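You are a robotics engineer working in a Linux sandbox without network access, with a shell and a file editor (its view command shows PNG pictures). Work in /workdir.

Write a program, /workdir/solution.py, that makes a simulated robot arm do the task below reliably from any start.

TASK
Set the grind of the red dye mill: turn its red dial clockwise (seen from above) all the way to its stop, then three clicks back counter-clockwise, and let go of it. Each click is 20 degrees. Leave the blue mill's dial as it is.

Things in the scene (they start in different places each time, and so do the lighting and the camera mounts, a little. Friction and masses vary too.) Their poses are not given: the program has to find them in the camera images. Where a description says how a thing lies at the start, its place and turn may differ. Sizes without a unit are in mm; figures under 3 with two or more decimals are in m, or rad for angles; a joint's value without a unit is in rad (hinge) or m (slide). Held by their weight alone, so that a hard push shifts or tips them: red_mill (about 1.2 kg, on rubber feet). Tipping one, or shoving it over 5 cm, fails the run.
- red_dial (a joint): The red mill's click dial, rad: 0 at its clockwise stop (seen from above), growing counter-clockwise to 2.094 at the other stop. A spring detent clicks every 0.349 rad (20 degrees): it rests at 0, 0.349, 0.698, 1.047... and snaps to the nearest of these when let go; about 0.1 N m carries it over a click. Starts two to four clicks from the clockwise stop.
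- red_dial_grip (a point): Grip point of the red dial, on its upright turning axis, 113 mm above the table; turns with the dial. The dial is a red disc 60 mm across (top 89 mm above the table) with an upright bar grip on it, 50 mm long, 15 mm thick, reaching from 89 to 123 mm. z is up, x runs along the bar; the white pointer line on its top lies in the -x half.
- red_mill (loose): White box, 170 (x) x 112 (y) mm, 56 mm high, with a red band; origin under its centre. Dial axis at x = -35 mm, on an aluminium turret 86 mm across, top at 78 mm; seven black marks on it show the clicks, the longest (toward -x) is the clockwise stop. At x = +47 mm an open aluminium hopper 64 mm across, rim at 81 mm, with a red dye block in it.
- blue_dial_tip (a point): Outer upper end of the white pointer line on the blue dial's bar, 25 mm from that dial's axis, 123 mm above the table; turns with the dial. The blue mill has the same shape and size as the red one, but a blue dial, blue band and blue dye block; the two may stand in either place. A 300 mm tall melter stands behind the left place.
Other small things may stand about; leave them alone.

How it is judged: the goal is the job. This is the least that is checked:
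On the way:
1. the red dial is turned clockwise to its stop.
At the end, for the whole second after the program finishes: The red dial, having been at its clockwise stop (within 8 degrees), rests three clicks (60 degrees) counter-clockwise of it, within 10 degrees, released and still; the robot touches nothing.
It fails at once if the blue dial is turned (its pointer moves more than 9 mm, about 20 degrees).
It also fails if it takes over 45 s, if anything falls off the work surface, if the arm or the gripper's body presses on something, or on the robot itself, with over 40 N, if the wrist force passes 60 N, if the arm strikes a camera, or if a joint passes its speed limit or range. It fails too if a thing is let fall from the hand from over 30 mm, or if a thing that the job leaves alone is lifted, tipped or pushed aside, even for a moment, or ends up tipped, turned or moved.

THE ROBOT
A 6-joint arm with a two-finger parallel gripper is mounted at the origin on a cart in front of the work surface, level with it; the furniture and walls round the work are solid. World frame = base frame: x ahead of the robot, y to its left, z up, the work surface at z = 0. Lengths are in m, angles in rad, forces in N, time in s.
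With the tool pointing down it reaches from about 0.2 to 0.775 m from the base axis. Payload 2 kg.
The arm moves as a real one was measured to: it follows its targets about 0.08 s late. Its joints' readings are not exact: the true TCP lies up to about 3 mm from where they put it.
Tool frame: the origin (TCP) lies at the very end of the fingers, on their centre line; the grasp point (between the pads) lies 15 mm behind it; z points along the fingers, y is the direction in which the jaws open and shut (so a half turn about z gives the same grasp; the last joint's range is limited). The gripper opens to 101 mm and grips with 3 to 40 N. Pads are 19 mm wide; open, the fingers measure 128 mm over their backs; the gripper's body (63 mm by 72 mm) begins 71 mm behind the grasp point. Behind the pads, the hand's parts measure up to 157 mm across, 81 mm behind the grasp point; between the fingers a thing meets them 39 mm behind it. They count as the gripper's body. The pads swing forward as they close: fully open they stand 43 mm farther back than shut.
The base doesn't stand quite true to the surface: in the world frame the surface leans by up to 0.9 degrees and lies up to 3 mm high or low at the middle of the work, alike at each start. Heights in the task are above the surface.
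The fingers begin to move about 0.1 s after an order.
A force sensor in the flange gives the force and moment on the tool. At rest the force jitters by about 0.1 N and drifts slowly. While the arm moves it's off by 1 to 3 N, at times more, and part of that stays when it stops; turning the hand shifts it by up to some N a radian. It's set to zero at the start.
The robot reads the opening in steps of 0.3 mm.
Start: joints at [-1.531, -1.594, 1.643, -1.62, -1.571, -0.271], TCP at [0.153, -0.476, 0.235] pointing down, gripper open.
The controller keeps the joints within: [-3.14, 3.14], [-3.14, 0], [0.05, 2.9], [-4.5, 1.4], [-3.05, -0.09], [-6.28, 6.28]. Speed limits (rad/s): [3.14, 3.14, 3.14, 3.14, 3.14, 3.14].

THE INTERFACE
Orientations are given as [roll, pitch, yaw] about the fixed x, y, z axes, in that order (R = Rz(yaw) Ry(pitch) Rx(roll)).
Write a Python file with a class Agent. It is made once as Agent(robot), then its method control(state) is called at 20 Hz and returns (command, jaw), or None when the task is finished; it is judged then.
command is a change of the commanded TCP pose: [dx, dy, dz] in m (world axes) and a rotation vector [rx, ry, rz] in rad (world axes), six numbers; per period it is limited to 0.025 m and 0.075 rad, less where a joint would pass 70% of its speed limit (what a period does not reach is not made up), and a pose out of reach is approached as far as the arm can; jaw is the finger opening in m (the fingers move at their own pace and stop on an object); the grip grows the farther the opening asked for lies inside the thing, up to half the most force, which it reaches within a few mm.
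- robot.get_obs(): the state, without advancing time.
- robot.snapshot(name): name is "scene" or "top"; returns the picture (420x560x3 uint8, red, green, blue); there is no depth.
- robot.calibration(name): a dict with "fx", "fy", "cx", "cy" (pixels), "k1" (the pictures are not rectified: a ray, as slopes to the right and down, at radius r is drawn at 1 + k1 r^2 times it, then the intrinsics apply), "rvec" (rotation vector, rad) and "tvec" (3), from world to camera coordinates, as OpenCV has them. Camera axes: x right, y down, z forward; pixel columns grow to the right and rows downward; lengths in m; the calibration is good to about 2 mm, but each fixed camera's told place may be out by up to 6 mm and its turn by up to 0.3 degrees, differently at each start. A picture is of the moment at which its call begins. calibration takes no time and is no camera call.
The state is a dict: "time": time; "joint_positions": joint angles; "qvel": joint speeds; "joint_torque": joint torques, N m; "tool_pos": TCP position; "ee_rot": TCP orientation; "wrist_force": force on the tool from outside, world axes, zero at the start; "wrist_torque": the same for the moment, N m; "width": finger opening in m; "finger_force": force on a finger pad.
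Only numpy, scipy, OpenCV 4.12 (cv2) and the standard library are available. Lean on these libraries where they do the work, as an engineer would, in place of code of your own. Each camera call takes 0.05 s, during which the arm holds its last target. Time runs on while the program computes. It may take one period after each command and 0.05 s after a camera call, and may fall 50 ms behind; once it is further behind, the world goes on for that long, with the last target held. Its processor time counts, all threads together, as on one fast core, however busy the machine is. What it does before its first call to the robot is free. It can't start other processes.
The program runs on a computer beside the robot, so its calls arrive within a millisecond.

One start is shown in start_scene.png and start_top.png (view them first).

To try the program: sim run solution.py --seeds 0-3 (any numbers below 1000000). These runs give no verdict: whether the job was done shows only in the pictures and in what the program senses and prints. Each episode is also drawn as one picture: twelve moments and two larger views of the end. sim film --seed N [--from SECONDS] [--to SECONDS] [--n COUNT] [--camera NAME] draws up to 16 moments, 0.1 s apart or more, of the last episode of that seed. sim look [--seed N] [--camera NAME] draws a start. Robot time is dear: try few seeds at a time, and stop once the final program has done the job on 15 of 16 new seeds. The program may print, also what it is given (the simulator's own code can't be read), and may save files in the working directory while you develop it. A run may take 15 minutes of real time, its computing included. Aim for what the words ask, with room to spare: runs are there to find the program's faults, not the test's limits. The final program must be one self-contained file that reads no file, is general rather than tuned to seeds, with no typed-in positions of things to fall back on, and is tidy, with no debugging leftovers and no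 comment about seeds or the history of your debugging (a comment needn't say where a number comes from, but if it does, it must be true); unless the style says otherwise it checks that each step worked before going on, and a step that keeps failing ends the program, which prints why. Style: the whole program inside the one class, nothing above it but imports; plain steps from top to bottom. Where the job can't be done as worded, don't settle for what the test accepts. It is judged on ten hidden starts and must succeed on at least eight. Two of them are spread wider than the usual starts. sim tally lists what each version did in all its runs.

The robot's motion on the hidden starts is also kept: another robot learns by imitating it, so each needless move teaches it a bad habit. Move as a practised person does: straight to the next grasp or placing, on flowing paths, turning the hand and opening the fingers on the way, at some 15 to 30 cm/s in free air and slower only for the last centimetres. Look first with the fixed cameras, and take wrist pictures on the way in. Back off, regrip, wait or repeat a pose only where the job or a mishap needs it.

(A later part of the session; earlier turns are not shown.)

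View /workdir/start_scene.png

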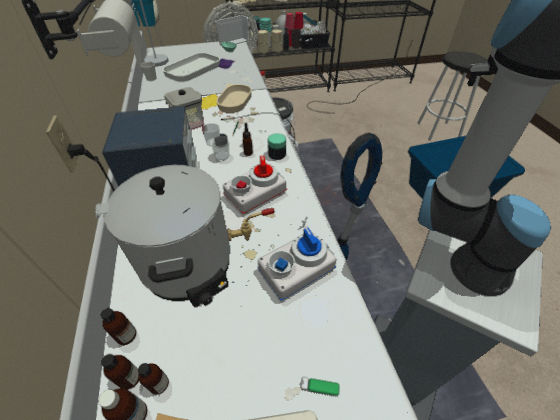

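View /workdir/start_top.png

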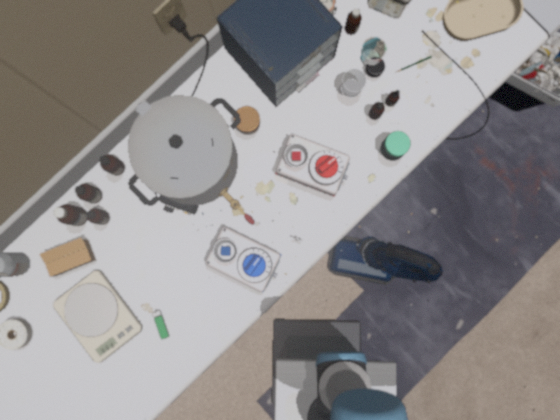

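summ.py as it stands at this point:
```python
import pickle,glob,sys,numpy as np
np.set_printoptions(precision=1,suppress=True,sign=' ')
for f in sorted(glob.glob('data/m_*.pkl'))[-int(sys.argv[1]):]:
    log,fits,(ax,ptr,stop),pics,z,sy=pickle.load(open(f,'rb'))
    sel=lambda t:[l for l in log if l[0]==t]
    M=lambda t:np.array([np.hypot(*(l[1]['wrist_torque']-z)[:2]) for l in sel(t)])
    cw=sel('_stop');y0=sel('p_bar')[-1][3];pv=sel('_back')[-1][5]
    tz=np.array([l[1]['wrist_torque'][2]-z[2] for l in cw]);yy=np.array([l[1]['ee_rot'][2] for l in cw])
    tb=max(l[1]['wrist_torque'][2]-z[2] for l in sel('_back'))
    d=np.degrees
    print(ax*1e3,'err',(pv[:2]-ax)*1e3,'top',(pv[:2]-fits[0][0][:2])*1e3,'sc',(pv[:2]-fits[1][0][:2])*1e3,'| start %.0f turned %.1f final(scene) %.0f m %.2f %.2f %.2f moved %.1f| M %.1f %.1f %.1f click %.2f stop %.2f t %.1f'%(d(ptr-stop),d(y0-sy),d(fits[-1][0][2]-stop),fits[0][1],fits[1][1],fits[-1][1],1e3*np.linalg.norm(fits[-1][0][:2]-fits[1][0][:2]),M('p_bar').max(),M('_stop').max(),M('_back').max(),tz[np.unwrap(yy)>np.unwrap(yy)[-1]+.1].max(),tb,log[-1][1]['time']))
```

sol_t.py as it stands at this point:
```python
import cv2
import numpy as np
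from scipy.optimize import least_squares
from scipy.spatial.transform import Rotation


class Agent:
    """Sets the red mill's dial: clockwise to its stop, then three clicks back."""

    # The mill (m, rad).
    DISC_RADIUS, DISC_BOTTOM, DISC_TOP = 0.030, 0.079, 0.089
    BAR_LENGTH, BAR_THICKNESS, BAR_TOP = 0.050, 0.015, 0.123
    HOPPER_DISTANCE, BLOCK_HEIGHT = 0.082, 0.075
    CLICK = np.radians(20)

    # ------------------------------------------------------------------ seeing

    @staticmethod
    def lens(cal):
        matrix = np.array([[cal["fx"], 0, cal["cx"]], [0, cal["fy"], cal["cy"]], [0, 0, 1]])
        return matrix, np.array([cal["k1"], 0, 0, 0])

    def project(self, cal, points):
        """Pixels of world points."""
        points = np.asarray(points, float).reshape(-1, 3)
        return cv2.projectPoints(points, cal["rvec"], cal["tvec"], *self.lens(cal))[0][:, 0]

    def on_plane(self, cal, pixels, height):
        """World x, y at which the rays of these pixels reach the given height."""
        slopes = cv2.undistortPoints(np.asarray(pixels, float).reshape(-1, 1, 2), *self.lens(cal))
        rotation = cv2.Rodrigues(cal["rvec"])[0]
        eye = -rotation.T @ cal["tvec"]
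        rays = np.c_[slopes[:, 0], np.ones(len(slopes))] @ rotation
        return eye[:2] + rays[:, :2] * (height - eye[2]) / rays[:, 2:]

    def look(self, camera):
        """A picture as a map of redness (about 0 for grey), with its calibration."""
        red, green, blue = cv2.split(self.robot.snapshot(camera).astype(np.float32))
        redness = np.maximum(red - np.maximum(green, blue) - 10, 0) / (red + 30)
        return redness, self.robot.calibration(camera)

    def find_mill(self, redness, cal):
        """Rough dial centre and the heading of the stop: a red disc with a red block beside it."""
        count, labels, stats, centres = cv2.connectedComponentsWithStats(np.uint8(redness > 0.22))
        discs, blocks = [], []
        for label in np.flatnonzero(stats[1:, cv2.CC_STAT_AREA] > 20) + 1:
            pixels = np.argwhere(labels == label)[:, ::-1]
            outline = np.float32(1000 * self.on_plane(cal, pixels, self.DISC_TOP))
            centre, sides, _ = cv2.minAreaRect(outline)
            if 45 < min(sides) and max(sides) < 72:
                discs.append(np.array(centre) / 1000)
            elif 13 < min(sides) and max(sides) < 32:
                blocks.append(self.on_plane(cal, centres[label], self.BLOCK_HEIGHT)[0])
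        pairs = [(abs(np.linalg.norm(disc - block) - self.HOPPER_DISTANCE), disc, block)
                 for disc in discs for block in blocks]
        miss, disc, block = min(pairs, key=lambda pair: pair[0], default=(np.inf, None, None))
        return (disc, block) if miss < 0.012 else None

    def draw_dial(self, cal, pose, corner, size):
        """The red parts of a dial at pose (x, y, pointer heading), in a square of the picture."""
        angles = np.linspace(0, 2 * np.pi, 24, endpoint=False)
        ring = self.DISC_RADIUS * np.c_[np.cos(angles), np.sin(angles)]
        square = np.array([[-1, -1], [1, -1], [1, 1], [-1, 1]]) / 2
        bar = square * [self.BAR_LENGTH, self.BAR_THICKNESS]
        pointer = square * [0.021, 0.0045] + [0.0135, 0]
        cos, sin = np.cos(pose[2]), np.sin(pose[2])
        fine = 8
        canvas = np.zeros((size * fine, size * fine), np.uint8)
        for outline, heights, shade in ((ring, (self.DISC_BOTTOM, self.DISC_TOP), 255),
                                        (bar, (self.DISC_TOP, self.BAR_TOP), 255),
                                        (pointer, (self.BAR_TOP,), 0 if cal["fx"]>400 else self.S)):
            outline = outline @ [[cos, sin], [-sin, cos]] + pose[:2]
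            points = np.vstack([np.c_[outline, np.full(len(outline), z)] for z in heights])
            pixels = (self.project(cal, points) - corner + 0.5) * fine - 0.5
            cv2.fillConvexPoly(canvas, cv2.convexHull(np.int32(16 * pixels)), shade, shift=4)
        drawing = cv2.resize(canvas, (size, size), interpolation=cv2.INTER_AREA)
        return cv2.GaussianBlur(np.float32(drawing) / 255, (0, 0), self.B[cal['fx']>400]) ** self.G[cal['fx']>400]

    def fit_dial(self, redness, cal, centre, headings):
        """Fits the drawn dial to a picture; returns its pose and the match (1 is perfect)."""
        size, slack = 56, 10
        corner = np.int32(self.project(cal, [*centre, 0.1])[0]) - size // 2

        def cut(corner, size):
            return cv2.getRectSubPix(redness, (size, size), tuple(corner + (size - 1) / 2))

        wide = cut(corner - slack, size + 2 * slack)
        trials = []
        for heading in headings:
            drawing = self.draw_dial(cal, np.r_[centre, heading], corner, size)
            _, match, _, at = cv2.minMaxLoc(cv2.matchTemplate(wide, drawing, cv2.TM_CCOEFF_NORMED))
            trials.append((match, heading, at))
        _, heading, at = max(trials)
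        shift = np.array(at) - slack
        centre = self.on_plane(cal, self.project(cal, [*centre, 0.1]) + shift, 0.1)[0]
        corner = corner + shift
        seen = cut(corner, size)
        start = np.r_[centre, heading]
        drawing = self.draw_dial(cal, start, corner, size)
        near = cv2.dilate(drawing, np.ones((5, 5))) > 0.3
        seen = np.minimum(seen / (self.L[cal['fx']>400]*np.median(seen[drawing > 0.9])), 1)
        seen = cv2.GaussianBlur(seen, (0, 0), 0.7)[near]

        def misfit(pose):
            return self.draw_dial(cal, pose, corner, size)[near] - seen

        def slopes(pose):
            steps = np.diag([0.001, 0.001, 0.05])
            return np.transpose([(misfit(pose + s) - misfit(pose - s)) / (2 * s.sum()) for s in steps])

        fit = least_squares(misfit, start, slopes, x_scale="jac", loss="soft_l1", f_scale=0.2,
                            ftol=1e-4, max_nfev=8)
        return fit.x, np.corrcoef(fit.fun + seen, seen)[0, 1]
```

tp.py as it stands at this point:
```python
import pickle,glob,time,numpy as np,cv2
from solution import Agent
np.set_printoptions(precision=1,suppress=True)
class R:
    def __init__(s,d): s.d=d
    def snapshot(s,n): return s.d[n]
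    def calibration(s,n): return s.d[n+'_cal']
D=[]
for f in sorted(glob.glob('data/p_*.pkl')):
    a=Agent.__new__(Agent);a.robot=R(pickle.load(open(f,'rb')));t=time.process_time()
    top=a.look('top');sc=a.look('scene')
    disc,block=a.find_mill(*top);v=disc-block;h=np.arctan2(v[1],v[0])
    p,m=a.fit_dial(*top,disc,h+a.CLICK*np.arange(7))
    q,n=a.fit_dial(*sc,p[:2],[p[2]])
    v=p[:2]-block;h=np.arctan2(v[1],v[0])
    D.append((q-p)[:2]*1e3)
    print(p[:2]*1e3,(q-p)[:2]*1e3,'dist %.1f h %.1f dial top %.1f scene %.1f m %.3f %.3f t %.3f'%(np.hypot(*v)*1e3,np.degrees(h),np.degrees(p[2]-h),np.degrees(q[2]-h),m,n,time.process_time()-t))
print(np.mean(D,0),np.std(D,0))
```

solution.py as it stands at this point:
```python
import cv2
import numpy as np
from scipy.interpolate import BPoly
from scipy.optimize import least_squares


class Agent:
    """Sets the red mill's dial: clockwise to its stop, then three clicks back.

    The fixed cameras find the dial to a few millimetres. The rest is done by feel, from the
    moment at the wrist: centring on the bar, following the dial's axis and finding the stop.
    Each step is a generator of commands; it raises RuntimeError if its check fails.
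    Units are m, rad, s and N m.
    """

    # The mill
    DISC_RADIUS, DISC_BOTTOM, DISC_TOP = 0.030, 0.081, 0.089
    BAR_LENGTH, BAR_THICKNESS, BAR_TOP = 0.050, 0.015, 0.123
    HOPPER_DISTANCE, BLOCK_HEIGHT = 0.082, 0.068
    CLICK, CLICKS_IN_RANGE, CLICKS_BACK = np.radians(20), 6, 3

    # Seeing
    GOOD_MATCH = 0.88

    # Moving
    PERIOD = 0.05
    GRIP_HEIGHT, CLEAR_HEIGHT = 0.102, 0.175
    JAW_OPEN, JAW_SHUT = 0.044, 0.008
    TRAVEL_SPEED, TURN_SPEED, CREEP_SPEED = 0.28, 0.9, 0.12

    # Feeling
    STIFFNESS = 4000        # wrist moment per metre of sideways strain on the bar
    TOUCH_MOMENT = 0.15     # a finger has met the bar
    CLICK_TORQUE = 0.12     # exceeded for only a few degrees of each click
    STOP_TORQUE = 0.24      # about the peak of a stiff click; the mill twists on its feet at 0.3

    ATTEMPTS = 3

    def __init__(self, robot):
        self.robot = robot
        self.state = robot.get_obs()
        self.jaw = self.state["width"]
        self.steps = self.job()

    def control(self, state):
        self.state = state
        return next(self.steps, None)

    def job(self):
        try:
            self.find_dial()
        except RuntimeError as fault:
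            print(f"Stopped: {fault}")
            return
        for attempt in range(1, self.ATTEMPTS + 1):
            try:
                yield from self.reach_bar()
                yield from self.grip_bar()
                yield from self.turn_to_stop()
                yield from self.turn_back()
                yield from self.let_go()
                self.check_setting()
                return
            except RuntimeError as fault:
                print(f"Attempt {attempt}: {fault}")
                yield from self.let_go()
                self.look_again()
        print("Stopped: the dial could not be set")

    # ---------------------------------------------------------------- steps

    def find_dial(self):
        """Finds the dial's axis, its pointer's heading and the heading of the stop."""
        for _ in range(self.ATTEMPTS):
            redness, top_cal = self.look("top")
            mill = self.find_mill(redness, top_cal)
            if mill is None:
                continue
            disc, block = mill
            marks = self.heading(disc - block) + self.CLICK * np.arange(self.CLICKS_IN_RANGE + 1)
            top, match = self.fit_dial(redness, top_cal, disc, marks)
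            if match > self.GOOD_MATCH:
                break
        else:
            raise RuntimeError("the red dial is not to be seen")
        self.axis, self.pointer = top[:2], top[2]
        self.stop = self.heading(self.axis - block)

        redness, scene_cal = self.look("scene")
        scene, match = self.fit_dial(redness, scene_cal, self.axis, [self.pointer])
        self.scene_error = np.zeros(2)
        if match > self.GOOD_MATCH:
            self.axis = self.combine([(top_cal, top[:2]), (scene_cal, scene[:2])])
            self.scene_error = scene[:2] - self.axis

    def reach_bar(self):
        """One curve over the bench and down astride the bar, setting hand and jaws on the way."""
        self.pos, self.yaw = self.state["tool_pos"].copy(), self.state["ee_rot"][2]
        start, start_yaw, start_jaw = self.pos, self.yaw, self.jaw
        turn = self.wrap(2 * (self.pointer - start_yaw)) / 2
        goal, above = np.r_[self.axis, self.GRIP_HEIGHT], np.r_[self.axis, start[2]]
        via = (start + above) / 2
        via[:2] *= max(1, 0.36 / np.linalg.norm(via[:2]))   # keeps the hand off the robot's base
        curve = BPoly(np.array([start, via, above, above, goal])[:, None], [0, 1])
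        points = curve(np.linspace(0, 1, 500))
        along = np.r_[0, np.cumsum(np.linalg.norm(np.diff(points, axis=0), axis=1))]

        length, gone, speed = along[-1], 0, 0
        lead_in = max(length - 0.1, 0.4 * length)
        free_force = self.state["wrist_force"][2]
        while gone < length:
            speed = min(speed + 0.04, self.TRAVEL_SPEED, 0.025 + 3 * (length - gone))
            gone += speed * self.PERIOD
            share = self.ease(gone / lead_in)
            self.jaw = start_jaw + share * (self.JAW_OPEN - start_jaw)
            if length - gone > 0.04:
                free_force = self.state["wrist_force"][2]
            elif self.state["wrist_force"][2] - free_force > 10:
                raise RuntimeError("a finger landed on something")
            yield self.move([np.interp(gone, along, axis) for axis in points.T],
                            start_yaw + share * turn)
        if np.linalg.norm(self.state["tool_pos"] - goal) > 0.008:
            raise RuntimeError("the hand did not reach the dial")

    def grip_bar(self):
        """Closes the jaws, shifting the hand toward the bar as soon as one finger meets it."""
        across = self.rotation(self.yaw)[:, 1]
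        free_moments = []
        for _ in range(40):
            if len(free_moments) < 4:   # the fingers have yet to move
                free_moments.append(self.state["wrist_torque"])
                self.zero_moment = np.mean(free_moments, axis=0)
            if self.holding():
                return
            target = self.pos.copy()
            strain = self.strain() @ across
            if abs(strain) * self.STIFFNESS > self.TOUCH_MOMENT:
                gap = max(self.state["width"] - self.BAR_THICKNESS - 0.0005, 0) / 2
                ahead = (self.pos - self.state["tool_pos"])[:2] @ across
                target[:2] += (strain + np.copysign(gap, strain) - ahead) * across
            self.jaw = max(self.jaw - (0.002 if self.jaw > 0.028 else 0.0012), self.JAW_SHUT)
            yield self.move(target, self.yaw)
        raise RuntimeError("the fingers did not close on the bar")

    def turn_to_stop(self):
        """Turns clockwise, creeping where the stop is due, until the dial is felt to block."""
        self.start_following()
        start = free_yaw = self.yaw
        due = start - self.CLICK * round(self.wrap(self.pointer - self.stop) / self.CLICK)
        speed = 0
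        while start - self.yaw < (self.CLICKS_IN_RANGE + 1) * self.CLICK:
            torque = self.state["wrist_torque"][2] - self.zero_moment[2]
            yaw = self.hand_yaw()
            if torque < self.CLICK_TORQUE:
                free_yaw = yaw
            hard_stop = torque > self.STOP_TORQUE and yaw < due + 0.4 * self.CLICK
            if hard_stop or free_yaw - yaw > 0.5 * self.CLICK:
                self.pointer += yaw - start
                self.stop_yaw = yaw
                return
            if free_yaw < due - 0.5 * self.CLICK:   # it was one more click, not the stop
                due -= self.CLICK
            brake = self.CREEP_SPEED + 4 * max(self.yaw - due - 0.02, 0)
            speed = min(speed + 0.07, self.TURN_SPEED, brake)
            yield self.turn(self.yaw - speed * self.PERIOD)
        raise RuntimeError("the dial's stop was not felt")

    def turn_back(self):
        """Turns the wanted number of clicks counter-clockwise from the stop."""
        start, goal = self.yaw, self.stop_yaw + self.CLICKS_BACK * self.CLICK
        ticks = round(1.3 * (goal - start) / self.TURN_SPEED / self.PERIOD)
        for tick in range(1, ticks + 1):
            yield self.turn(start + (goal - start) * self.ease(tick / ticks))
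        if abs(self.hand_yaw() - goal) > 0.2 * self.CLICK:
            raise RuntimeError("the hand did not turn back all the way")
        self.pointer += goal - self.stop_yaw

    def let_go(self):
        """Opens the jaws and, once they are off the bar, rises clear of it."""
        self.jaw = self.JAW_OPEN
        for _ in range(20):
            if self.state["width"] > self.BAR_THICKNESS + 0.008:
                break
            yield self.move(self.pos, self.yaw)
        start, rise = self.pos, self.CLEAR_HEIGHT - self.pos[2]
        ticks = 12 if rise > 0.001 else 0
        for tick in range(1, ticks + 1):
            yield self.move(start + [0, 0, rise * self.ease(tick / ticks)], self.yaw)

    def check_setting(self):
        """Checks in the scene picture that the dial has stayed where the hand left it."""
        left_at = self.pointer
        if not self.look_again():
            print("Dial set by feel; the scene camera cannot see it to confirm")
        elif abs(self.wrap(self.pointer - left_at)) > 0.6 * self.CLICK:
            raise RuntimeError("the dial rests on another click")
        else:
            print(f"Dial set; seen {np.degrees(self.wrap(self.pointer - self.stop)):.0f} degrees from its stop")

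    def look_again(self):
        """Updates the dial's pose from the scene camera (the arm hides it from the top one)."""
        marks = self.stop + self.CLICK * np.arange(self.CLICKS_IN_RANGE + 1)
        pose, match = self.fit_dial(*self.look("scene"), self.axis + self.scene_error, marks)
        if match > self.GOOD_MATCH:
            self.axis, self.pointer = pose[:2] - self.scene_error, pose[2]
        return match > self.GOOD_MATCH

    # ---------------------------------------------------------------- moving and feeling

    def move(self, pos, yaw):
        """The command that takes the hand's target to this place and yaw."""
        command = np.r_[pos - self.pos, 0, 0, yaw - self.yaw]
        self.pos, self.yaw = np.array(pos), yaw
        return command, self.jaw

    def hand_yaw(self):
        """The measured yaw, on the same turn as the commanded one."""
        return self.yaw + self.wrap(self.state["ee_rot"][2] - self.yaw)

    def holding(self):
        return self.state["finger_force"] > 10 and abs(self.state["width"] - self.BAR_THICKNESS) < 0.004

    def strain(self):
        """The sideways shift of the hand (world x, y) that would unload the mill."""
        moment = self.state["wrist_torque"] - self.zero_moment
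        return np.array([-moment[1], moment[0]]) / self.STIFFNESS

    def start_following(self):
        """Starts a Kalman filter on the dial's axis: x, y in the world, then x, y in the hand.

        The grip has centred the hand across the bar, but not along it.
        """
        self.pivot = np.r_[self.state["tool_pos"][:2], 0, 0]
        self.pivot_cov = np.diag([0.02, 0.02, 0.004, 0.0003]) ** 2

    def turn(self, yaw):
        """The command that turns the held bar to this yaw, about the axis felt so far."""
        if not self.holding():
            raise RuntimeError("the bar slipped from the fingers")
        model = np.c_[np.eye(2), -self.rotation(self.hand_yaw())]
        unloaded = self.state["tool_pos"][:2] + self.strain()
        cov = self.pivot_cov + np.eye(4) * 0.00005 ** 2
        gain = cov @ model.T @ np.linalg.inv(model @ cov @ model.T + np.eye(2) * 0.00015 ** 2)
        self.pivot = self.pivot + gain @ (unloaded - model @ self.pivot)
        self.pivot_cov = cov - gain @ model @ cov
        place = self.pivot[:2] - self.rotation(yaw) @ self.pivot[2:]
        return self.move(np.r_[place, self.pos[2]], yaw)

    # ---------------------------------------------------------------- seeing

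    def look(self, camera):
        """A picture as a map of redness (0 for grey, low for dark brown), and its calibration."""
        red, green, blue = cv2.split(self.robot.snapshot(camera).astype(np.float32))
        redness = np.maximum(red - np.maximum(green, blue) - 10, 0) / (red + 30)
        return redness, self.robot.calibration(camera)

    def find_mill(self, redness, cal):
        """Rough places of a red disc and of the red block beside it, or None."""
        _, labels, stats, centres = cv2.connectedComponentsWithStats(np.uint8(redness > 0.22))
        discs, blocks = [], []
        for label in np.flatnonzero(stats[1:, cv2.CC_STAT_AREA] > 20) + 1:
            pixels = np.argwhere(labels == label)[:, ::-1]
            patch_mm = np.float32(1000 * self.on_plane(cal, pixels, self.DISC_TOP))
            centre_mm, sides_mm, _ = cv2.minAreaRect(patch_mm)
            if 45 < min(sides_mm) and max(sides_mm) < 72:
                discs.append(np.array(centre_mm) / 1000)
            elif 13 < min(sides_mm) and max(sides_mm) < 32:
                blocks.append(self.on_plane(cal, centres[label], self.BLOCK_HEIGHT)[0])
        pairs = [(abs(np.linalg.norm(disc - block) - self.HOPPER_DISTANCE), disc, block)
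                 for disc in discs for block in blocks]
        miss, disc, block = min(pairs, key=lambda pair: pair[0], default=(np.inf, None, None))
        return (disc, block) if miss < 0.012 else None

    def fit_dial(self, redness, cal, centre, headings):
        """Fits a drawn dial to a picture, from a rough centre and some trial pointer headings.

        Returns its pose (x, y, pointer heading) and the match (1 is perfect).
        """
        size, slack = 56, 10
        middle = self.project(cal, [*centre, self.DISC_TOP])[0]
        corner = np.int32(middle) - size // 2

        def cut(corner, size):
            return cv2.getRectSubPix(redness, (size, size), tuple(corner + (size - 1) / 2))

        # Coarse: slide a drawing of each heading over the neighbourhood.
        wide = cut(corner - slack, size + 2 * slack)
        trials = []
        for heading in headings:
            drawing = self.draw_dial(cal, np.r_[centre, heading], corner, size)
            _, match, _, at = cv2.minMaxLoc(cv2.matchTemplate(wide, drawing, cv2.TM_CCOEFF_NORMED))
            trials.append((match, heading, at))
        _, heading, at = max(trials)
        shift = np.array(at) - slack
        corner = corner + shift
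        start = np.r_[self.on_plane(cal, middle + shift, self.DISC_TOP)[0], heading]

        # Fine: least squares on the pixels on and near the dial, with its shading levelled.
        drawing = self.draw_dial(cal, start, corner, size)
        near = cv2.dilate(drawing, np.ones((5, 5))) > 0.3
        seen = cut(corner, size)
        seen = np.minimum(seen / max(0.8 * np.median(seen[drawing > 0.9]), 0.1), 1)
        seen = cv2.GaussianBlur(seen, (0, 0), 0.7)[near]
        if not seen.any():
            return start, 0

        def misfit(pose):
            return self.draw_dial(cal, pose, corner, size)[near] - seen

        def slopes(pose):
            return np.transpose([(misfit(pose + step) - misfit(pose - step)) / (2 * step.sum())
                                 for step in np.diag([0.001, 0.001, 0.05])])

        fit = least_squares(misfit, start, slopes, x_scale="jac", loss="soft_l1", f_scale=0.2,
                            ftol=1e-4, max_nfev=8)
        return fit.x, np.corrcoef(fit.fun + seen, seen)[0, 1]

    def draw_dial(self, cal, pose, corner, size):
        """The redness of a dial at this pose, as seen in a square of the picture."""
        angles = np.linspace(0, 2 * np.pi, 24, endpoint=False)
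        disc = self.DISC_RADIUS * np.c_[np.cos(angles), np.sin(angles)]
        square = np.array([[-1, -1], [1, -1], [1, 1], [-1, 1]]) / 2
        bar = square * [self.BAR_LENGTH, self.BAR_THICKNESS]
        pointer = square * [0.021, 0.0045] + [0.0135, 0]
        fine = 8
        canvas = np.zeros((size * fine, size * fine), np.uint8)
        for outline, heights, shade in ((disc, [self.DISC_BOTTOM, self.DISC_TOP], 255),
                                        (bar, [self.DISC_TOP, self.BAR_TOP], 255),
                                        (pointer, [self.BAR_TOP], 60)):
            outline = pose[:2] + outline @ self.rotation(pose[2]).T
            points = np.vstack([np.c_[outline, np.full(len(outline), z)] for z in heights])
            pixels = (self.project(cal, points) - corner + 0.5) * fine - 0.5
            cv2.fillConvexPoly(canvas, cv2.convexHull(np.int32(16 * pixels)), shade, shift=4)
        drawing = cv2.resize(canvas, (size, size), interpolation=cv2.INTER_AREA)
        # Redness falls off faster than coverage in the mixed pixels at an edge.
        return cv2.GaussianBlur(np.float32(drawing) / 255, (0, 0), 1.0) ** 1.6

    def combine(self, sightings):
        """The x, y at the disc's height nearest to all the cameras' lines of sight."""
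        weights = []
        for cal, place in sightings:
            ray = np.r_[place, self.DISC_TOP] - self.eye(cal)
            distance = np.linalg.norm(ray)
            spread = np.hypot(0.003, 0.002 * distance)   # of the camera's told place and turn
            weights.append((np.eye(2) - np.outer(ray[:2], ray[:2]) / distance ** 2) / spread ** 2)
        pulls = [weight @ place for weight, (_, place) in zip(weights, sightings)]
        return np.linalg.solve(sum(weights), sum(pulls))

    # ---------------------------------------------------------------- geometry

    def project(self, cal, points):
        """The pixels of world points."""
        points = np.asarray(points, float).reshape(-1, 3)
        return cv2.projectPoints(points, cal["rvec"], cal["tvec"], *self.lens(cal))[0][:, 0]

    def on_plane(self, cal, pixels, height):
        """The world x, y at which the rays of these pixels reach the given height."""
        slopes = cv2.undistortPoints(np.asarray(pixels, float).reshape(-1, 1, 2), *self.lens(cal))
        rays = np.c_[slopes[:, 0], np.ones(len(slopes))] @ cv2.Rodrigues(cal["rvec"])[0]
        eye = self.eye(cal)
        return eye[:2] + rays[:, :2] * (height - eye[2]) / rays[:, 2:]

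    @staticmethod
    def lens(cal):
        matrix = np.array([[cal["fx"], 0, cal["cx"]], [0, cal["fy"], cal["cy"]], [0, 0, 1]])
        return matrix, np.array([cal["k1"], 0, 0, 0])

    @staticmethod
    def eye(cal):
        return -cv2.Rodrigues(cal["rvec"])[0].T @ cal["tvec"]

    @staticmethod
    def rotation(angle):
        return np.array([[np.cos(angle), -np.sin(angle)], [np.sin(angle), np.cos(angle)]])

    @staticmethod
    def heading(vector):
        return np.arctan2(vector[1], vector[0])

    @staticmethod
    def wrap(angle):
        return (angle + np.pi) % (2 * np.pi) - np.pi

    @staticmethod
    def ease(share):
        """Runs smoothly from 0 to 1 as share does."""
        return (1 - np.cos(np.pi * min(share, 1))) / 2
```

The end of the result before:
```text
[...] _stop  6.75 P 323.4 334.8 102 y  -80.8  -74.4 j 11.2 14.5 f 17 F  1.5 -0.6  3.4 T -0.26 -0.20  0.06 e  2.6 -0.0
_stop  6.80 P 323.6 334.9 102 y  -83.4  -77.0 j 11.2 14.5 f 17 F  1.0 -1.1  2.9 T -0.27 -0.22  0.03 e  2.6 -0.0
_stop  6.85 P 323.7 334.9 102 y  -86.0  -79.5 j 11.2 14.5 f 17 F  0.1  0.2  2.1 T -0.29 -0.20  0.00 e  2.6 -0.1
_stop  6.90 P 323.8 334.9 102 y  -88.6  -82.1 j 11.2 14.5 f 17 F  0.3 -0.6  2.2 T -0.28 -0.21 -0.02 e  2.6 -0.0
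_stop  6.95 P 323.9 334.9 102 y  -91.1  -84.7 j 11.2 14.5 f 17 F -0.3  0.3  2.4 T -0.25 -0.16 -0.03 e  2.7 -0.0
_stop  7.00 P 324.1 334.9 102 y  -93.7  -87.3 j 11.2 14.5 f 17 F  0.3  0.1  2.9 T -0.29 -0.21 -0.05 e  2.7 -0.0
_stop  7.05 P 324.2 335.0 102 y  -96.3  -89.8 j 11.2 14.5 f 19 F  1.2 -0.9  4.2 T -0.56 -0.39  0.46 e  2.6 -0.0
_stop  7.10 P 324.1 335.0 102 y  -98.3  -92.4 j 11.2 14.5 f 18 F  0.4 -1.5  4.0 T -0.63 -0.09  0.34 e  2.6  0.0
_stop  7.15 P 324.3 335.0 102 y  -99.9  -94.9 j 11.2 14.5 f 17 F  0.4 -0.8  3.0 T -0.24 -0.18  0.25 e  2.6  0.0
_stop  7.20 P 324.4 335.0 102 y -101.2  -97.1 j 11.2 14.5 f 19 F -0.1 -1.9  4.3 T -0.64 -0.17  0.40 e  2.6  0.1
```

```bash
cd /workdir; python3 - <<'E'
s=open('solution.py').read()
a=s.index("    def turn_to_stop");b=s.index("    def turn_back")
s=s[:a]+'''    def turn_to_stop(self):
        """Turns clockwise, creeping where the stop is due, until the dial is felt to block.

        The sensor's zero drifts as the hand turns, so the torque is taken as its rise above
        the lowest value of the last click. A click's rise falls off again; the stop's stays.
        """
        self.start_following()
        start = free_yaw = self.yaw
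        due = start - self.CLICK * round(self.wrap(self.pointer - self.stop) / self.CLICK)
        speed, felt = 0, []
        while start - self.yaw < (self.CLICKS_IN_RANGE + 1) * self.CLICK:
            yaw = self.hand_yaw()
            torque = self.state["wrist_torque"][2] - self.zero_moment[2]
            rise = torque - min((t for at, t in felt if at - yaw < self.CLICK), default=0)
            if start - yaw > 0.5 * self.CLICK:   # by now the fresh grip has settled
                felt.append((yaw, torque))
            if rise < self.CLICK_RISE:
                free_yaw = yaw
            limit = self.STOP_RISE if yaw < due + 0.4 * self.CLICK else 1.4 * self.STOP_RISE
            if rise > limit or free_yaw - yaw > 0.7 * self.CLICK:
                self.pointer += yaw - start
                self.stop_yaw = yaw
                return
            if free_yaw < due - 0.5 * self.CLICK:   # it was one more click, not the stop
                due -= self.CLICK
            brake = self.CREEP_SPEED + 4 * max(self.yaw - due - 0.02, 0)
            speed = min(speed + 0.07, self.TURN_SPEED, brake)
            yield self.turn(self.yaw - speed * self.PERIOD)
        raise RuntimeError("the dial's stop was not felt")

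'''+s[b:]
a=s.index("    CLICK_TORQUE");b=s.index("\n    ATTEMPTS")
s=s[:a]+'''    CLICK_RISE = 0.18       # rise in torque that a click exceeds for only a few degrees
    STOP_RISE = 0.31        # above a click's usual rise, below what twists the mill on its feet
'''+s[b:]
s=s.replace('''            print(f"Dial set; seen {np.degrees(self.wrap(self.pointer - self.stop)):.0f} degrees from its stop")''','''            setting = np.degrees(self.wrap(self.pointer - self.stop))
            print(f"Dial set; seen {setting:.0f} degrees from its stop")''')
open('solution.py','w').write(s)
E
cat > rise.py <<'E'
import pickle,glob,sys,numpy as np
C=np.radians(20)
for f in sorted(glob.glob('data/m_*.pkl'))[-int(sys.argv[1]):]:
    log,fits,_,pics,z,sy=pickle.load(open(f,'rb'))
    i=[k for k,l in enumerate(log) if l[0]=='_stop'][0];j=[k for k,l in enumerate(log) if l[0]=='_back'][0]
    y=np.unwrap([l[1]['ee_rot'][2] for l in log[i:j+3]]);t=np.array([l[1]['wrist_torque'][2]-z[2] for l in log[i:j+3]])
    felt=[];R=[];fy=y[0];sp=[]
    for a,b in zip(y,t):
        r=b-min((q for p,q in felt if p-a<C),default=0);R.append(r)
        if y[0]-a>.5*C: felt.append((a,b))
        if r<.18: fy=a
        sp.append(fy-a)
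    R=np.array(R);k=np.floor((y[0]-y)/C+.3).astype(int);sp=np.degrees(sp)
    print(' '.join('%.2f(%2.0f)'%(R[k==n].max(),sp[k==n].max()) for n in range(max(k)+1) if (k==n).any()),' slipped-through %.1f'%np.degrees(y[-4]-y.min()))
E
cat solution.py wrap.txt > dev.py; sim run dev.py --seeds 20-23 | grep -v drawn; python3 summ.py 4; python3 rise.py 10
```

```text
seed 20: ran (11.51 s, 0.06 s of it while the program computed)
  peaks (forces smoothed over 0.04 s; joint_speed as a share of its limit): {'wrist_N': 6.09, 'joint_speed': 0.34}
  printed:
    Dial set; seen 59 degrees from its stop
seed 21: ran (10.5 s)
  peaks (forces smoothed over 0.04 s; joint_speed as a share of its limit): {'wrist_N': 4.69, 'joint_speed': 0.34}
  printed:
    Dial set; seen 60 degrees from its stop
seed 22: ran (11.45 s, 0.05 s of it while the program computed)
  peaks (forces smoothed over 0.04 s; joint_speed as a share of its limit): {'wrist_N': 7.49, 'joint_speed': 0.34}
  printed:
    Dial set; seen 60 degrees from its stop
seed 23: ran (10.75 s, 0.1 s of it while the program computed)
  peaks (forces smoothed over 0.04 s; joint_speed as a share of its limit): {'wrist_N': 4.39, 'joint_speed': 0.34}
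  printed:
    Dial set; seen 62 degrees from its stop
4 run
[ 338.9  319.1] err [ 2.4  3.8] top [ 2.8  5.4] sc [ 2.3  2.4] | start 65 turned 65.7 final(scene) 59 m 0.99 0.99 0.99 moved 0.0| M 1.2 0.9 0.6 click 0.18 stop 0.32 t 10.1
[ 637.4   83.2] err [-4.4 -2.4] top [-6.  -6.2] sc [-4.5  2.3] | start 60 turned 60.9 final(scene) 60 m 0.99 0.99 0.99 moved 0.0| M 0.5 0.6 0.3 click 0.18 stop 0.37 t 9.2
[ 379.   360.3] err [ 4.5 -2.7] top [ 1.   0.2] sc [ 7.4 -5.5] | start 64 turned 64.0 final(scene) 60 m 0.99 0.94 0.96 moved 0.6| M 0.8 1.4 0.7 click 0.20 stop 0.39 t 10.1
[ 663.8  106.5] err [ 0.7  0.2] top [-1.4  2.1] sc [ 4.1 -3.4] | start 61 turned 61.3 final(scene) 62 m 0.99 0.99 0.98 moved 0.6| M 1.2 0.6 0.4 click 0.20 stop 0.28 t 9.4
0.18( 0) 0.20( 3) 0.45( 1)  slipped-through 0.6
0.21( 2) 0.30( 5) 0.38( 1)  slipped-through 0.6
0.18( 1) 0.26( 5) 0.22( 3) 0.42( 1)  slipped-through 0.6
0.21( 1) 0.22( 3) 0.27( 3) 0.49( 1)  slipped-through 0.6
0.15( 0) 0.16( 0) 0.25( 5) 0.23( 3) 0.51(12) 0.37(14)  slipped-through 3.7
0.16( 0) 0.21( 3) 0.18( 3) 0.46( 1)  slipped-through 0.6
0.18( 0) 0.21( 3) 0.21( 3) 0.43( 1)  slipped-through 0.6
0.18( 1) 0.21( 3) 0.21( 3) 0.47( 1)  slipped-through 0.6
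0.19( 1) 0.25( 5) 0.18( 3) 0.45( 1)  slipped-through 0.6
0.20( 2) 0.26( 3) 0.19( 3) 0.50( 1)  slipped-through 0.6
```

```bash
cd /workdir; python3 - <<'E'
s=open('solution.py').read()
a=s.index("    def find_dial");b=s.index('        redness, scene_cal = self.look("scene")')
s=s[:a]+'''    def find_dial(self):
        """Finds the dial's axis, its pointer's heading and the heading of the stop."""
        for _ in range(self.ATTEMPTS):
            redness, top_cal = self.look("top")
            disc, block = self.find_mill(redness, top_cal)
            if disc is None:
                continue
            top, match = self.fit_dial(redness, top_cal, disc, np.arange(0, 2 * np.pi, self.CLICK))
            if match > self.GOOD_MATCH:
                break
        else:
            raise RuntimeError("the red dial is not to be seen")
        self.axis, self.pointer = top[:2], top[2]
        if block is None:   # feel for the stop at every click from the nearest it can be
            self.stop = self.pointer - self.FEWEST_CLICKS * self.CLICK
            print("Red dial found, but not which way its mill faces")
        else:
            self.stop = self.heading(self.axis - block)
            print(f"Red dial found, {np.degrees(self.setting()):.0f} degrees from its stop")

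'''+s[b:]
a=s.index("    def find_mill");b=s.index("    def fit_dial")
s=s[:a]+'''    def find_mill(self, redness, cal):
        """Rough places of the red disc and of the dye block beside it; None for one not seen."""
        _, labels, stats, centres = cv2.connectedComponentsWithStats(np.uint8(redness > 0.22))
        discs, blocks = [], []
        for label in np.flatnonzero(stats[1:, cv2.CC_STAT_AREA] > 20) + 1:
            patch = labels == label
            patch_mm = 1000 * self.on_plane(cal, np.argwhere(patch)[:, ::-1], self.DISC_TOP)
            centre_mm, sides_mm, _ = cv2.minAreaRect(np.float32(patch_mm))
            shade = np.median(redness[patch])
            if 45 < min(sides_mm) and max(sides_mm) < 85:
                discs.append((shade, np.array(centre_mm) / 1000))
            elif 13 < min(sides_mm) and max(sides_mm) < 32:
                blocks.append((shade, self.on_plane(cal, centres[label], self.BLOCK_HEIGHT)[0]))
        if not discs:
            return None, None
        disc_shade, disc = max(discs, key=lambda found: found[0])
        for shade, block in sorted(blocks, key=lambda found: -found[0]):
            miss = abs(np.linalg.norm(block - disc) - self.HOPPER_DISTANCE)
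            if miss < 0.010 and shade > 0.7 * disc_shade:
                return disc, block
        return disc, None

'''+s[b:]
s=s.replace("    CLICK, CLICKS_IN_RANGE, CLICKS_BACK = np.radians(20), 6, 3\n","    CLICK = np.radians(20)\n    CLICKS_IN_RANGE, FEWEST_CLICKS, CLICKS_BACK = 6, 2, 3\n")
s=s.replace("round(self.wrap(self.pointer - self.stop) / self.CLICK)","round(self.setting() / self.CLICK)")
s=s.replace('''                self.pointer += yaw - start
                self.stop_yaw = yaw
''','''                self.stop = self.pointer = self.pointer + yaw - start
                self.stop_yaw = yaw
                print(f"Stop felt after {np.degrees(start - yaw):.0f} degrees")
''')
s=s.replace('''            setting = np.degrees(self.wrap(self.pointer - self.stop))
            print(f"Dial set; seen {setting:.0f} degrees from its stop")''','''            print(f"Dial set; seen {np.degrees(self.setting()):.0f} degrees from its stop")''')
s=s.replace('''    def hand_yaw(self):''','''    def setting(self):
        """The dial's angle from its stop, as far as it is known."""
        return self.wrap(self.pointer - self.stop)

    def hand_yaw(self):''')
open('solution.py','w').write(s)
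E
cat > tp.py <<'E'
import pickle,glob,time,numpy as np,cv2
from solution import Agent
class R:
    def __init__(s,d,g): s.d=d;s.g=g
    def snapshot(s,n): return np.uint8(np.clip(s.d[n]*s.g[0]+s.g[1],0,255))
    def calibration(s,n): return s.d[n+'_cal']
import io,contextlib
for f in sorted(glob.glob('data/p_*.pkl')):
    o=[]
    for g in ((1.,0),(.55,0),(1.35,0),(.8,45)):
        a=Agent.__new__(Agent);a.robot=R(pickle.load(open(f,'rb')),g);b=io.StringIO()
        with contextlib.redirect_stdout(b):
            try: a.find_dial(); o.append('%.0f,%.0f %3.0f %s%s'%(*a.axis*1e3,np.degrees(a.setting()),'s' if a.scene_error.any() else '-','B' if 'not' not in b.getvalue() else '-'))
            except RuntimeError as e: o.append('FAIL')
    print(' | '.join(o))
E
python3 tp.py
cat solution.py wrap.txt > f1.py; cat >> f1.py <<'E'
    def find_mill(s,*a): return super().find_mill(*a)[0],None
E
sim run f1.py --seeds 0
```

```text
396,197  40 sB | 395,197  41 sB | 396,197  40 sB | 396,197  40 sB
613,117  82 sB | 613,117  82 sB | 613,117  83 sB | 613,117  81 sB
365,312  41 sB | 365,312  40 sB | 365,312  40 sB | 365,312  41 sB
702,50  64 sB | 702,50  63 sB | 702,50  64 sB | 702,50  64 sB
326,334  82 sB | 326,334  81 sB | 326,334  82 sB | 326,334  83 sB
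652,14  64 sB | 653,13  63 sB | 652,14  63 sB | 653,13  63 sB
593,-18  41 sB | 593,-18  42 sB | 593,-18  42 sB | 593,-18  41 sB
381,371  63 sB | 381,371  62 sB | 381,371  63 sB | 381,371  62 sB
596,8  61 sB | 596,8  60 sB | 596,8  62 sB | 596,7  62 sB
593,31  82 sB | 593,31  85 sB | 593,31  81 sB | 593,31  83 sB
405,346  55 sB | 405,346  54 sB | 405,346  55 sB | 405,346  53 sB
533,84  61 sB | 533,84  60 sB | 533,84  61 sB | 533,84  60 sB
seed 0: ran (14.91 s, 0.06 s of it while the program computed)
  peaks (forces smoothed over 0.04 s; joint_speed as a share of its limit): {'wrist_N': 4.07, 'joint_speed': 0.34}
  printed:
    Red dial found, but not which way its mill faces
    Stop felt after 83 degrees
    Dial set; seen 56 degrees from its stop
seed 0 drawn, picture: /workdir/pics/film_25_0.png
1 run
```

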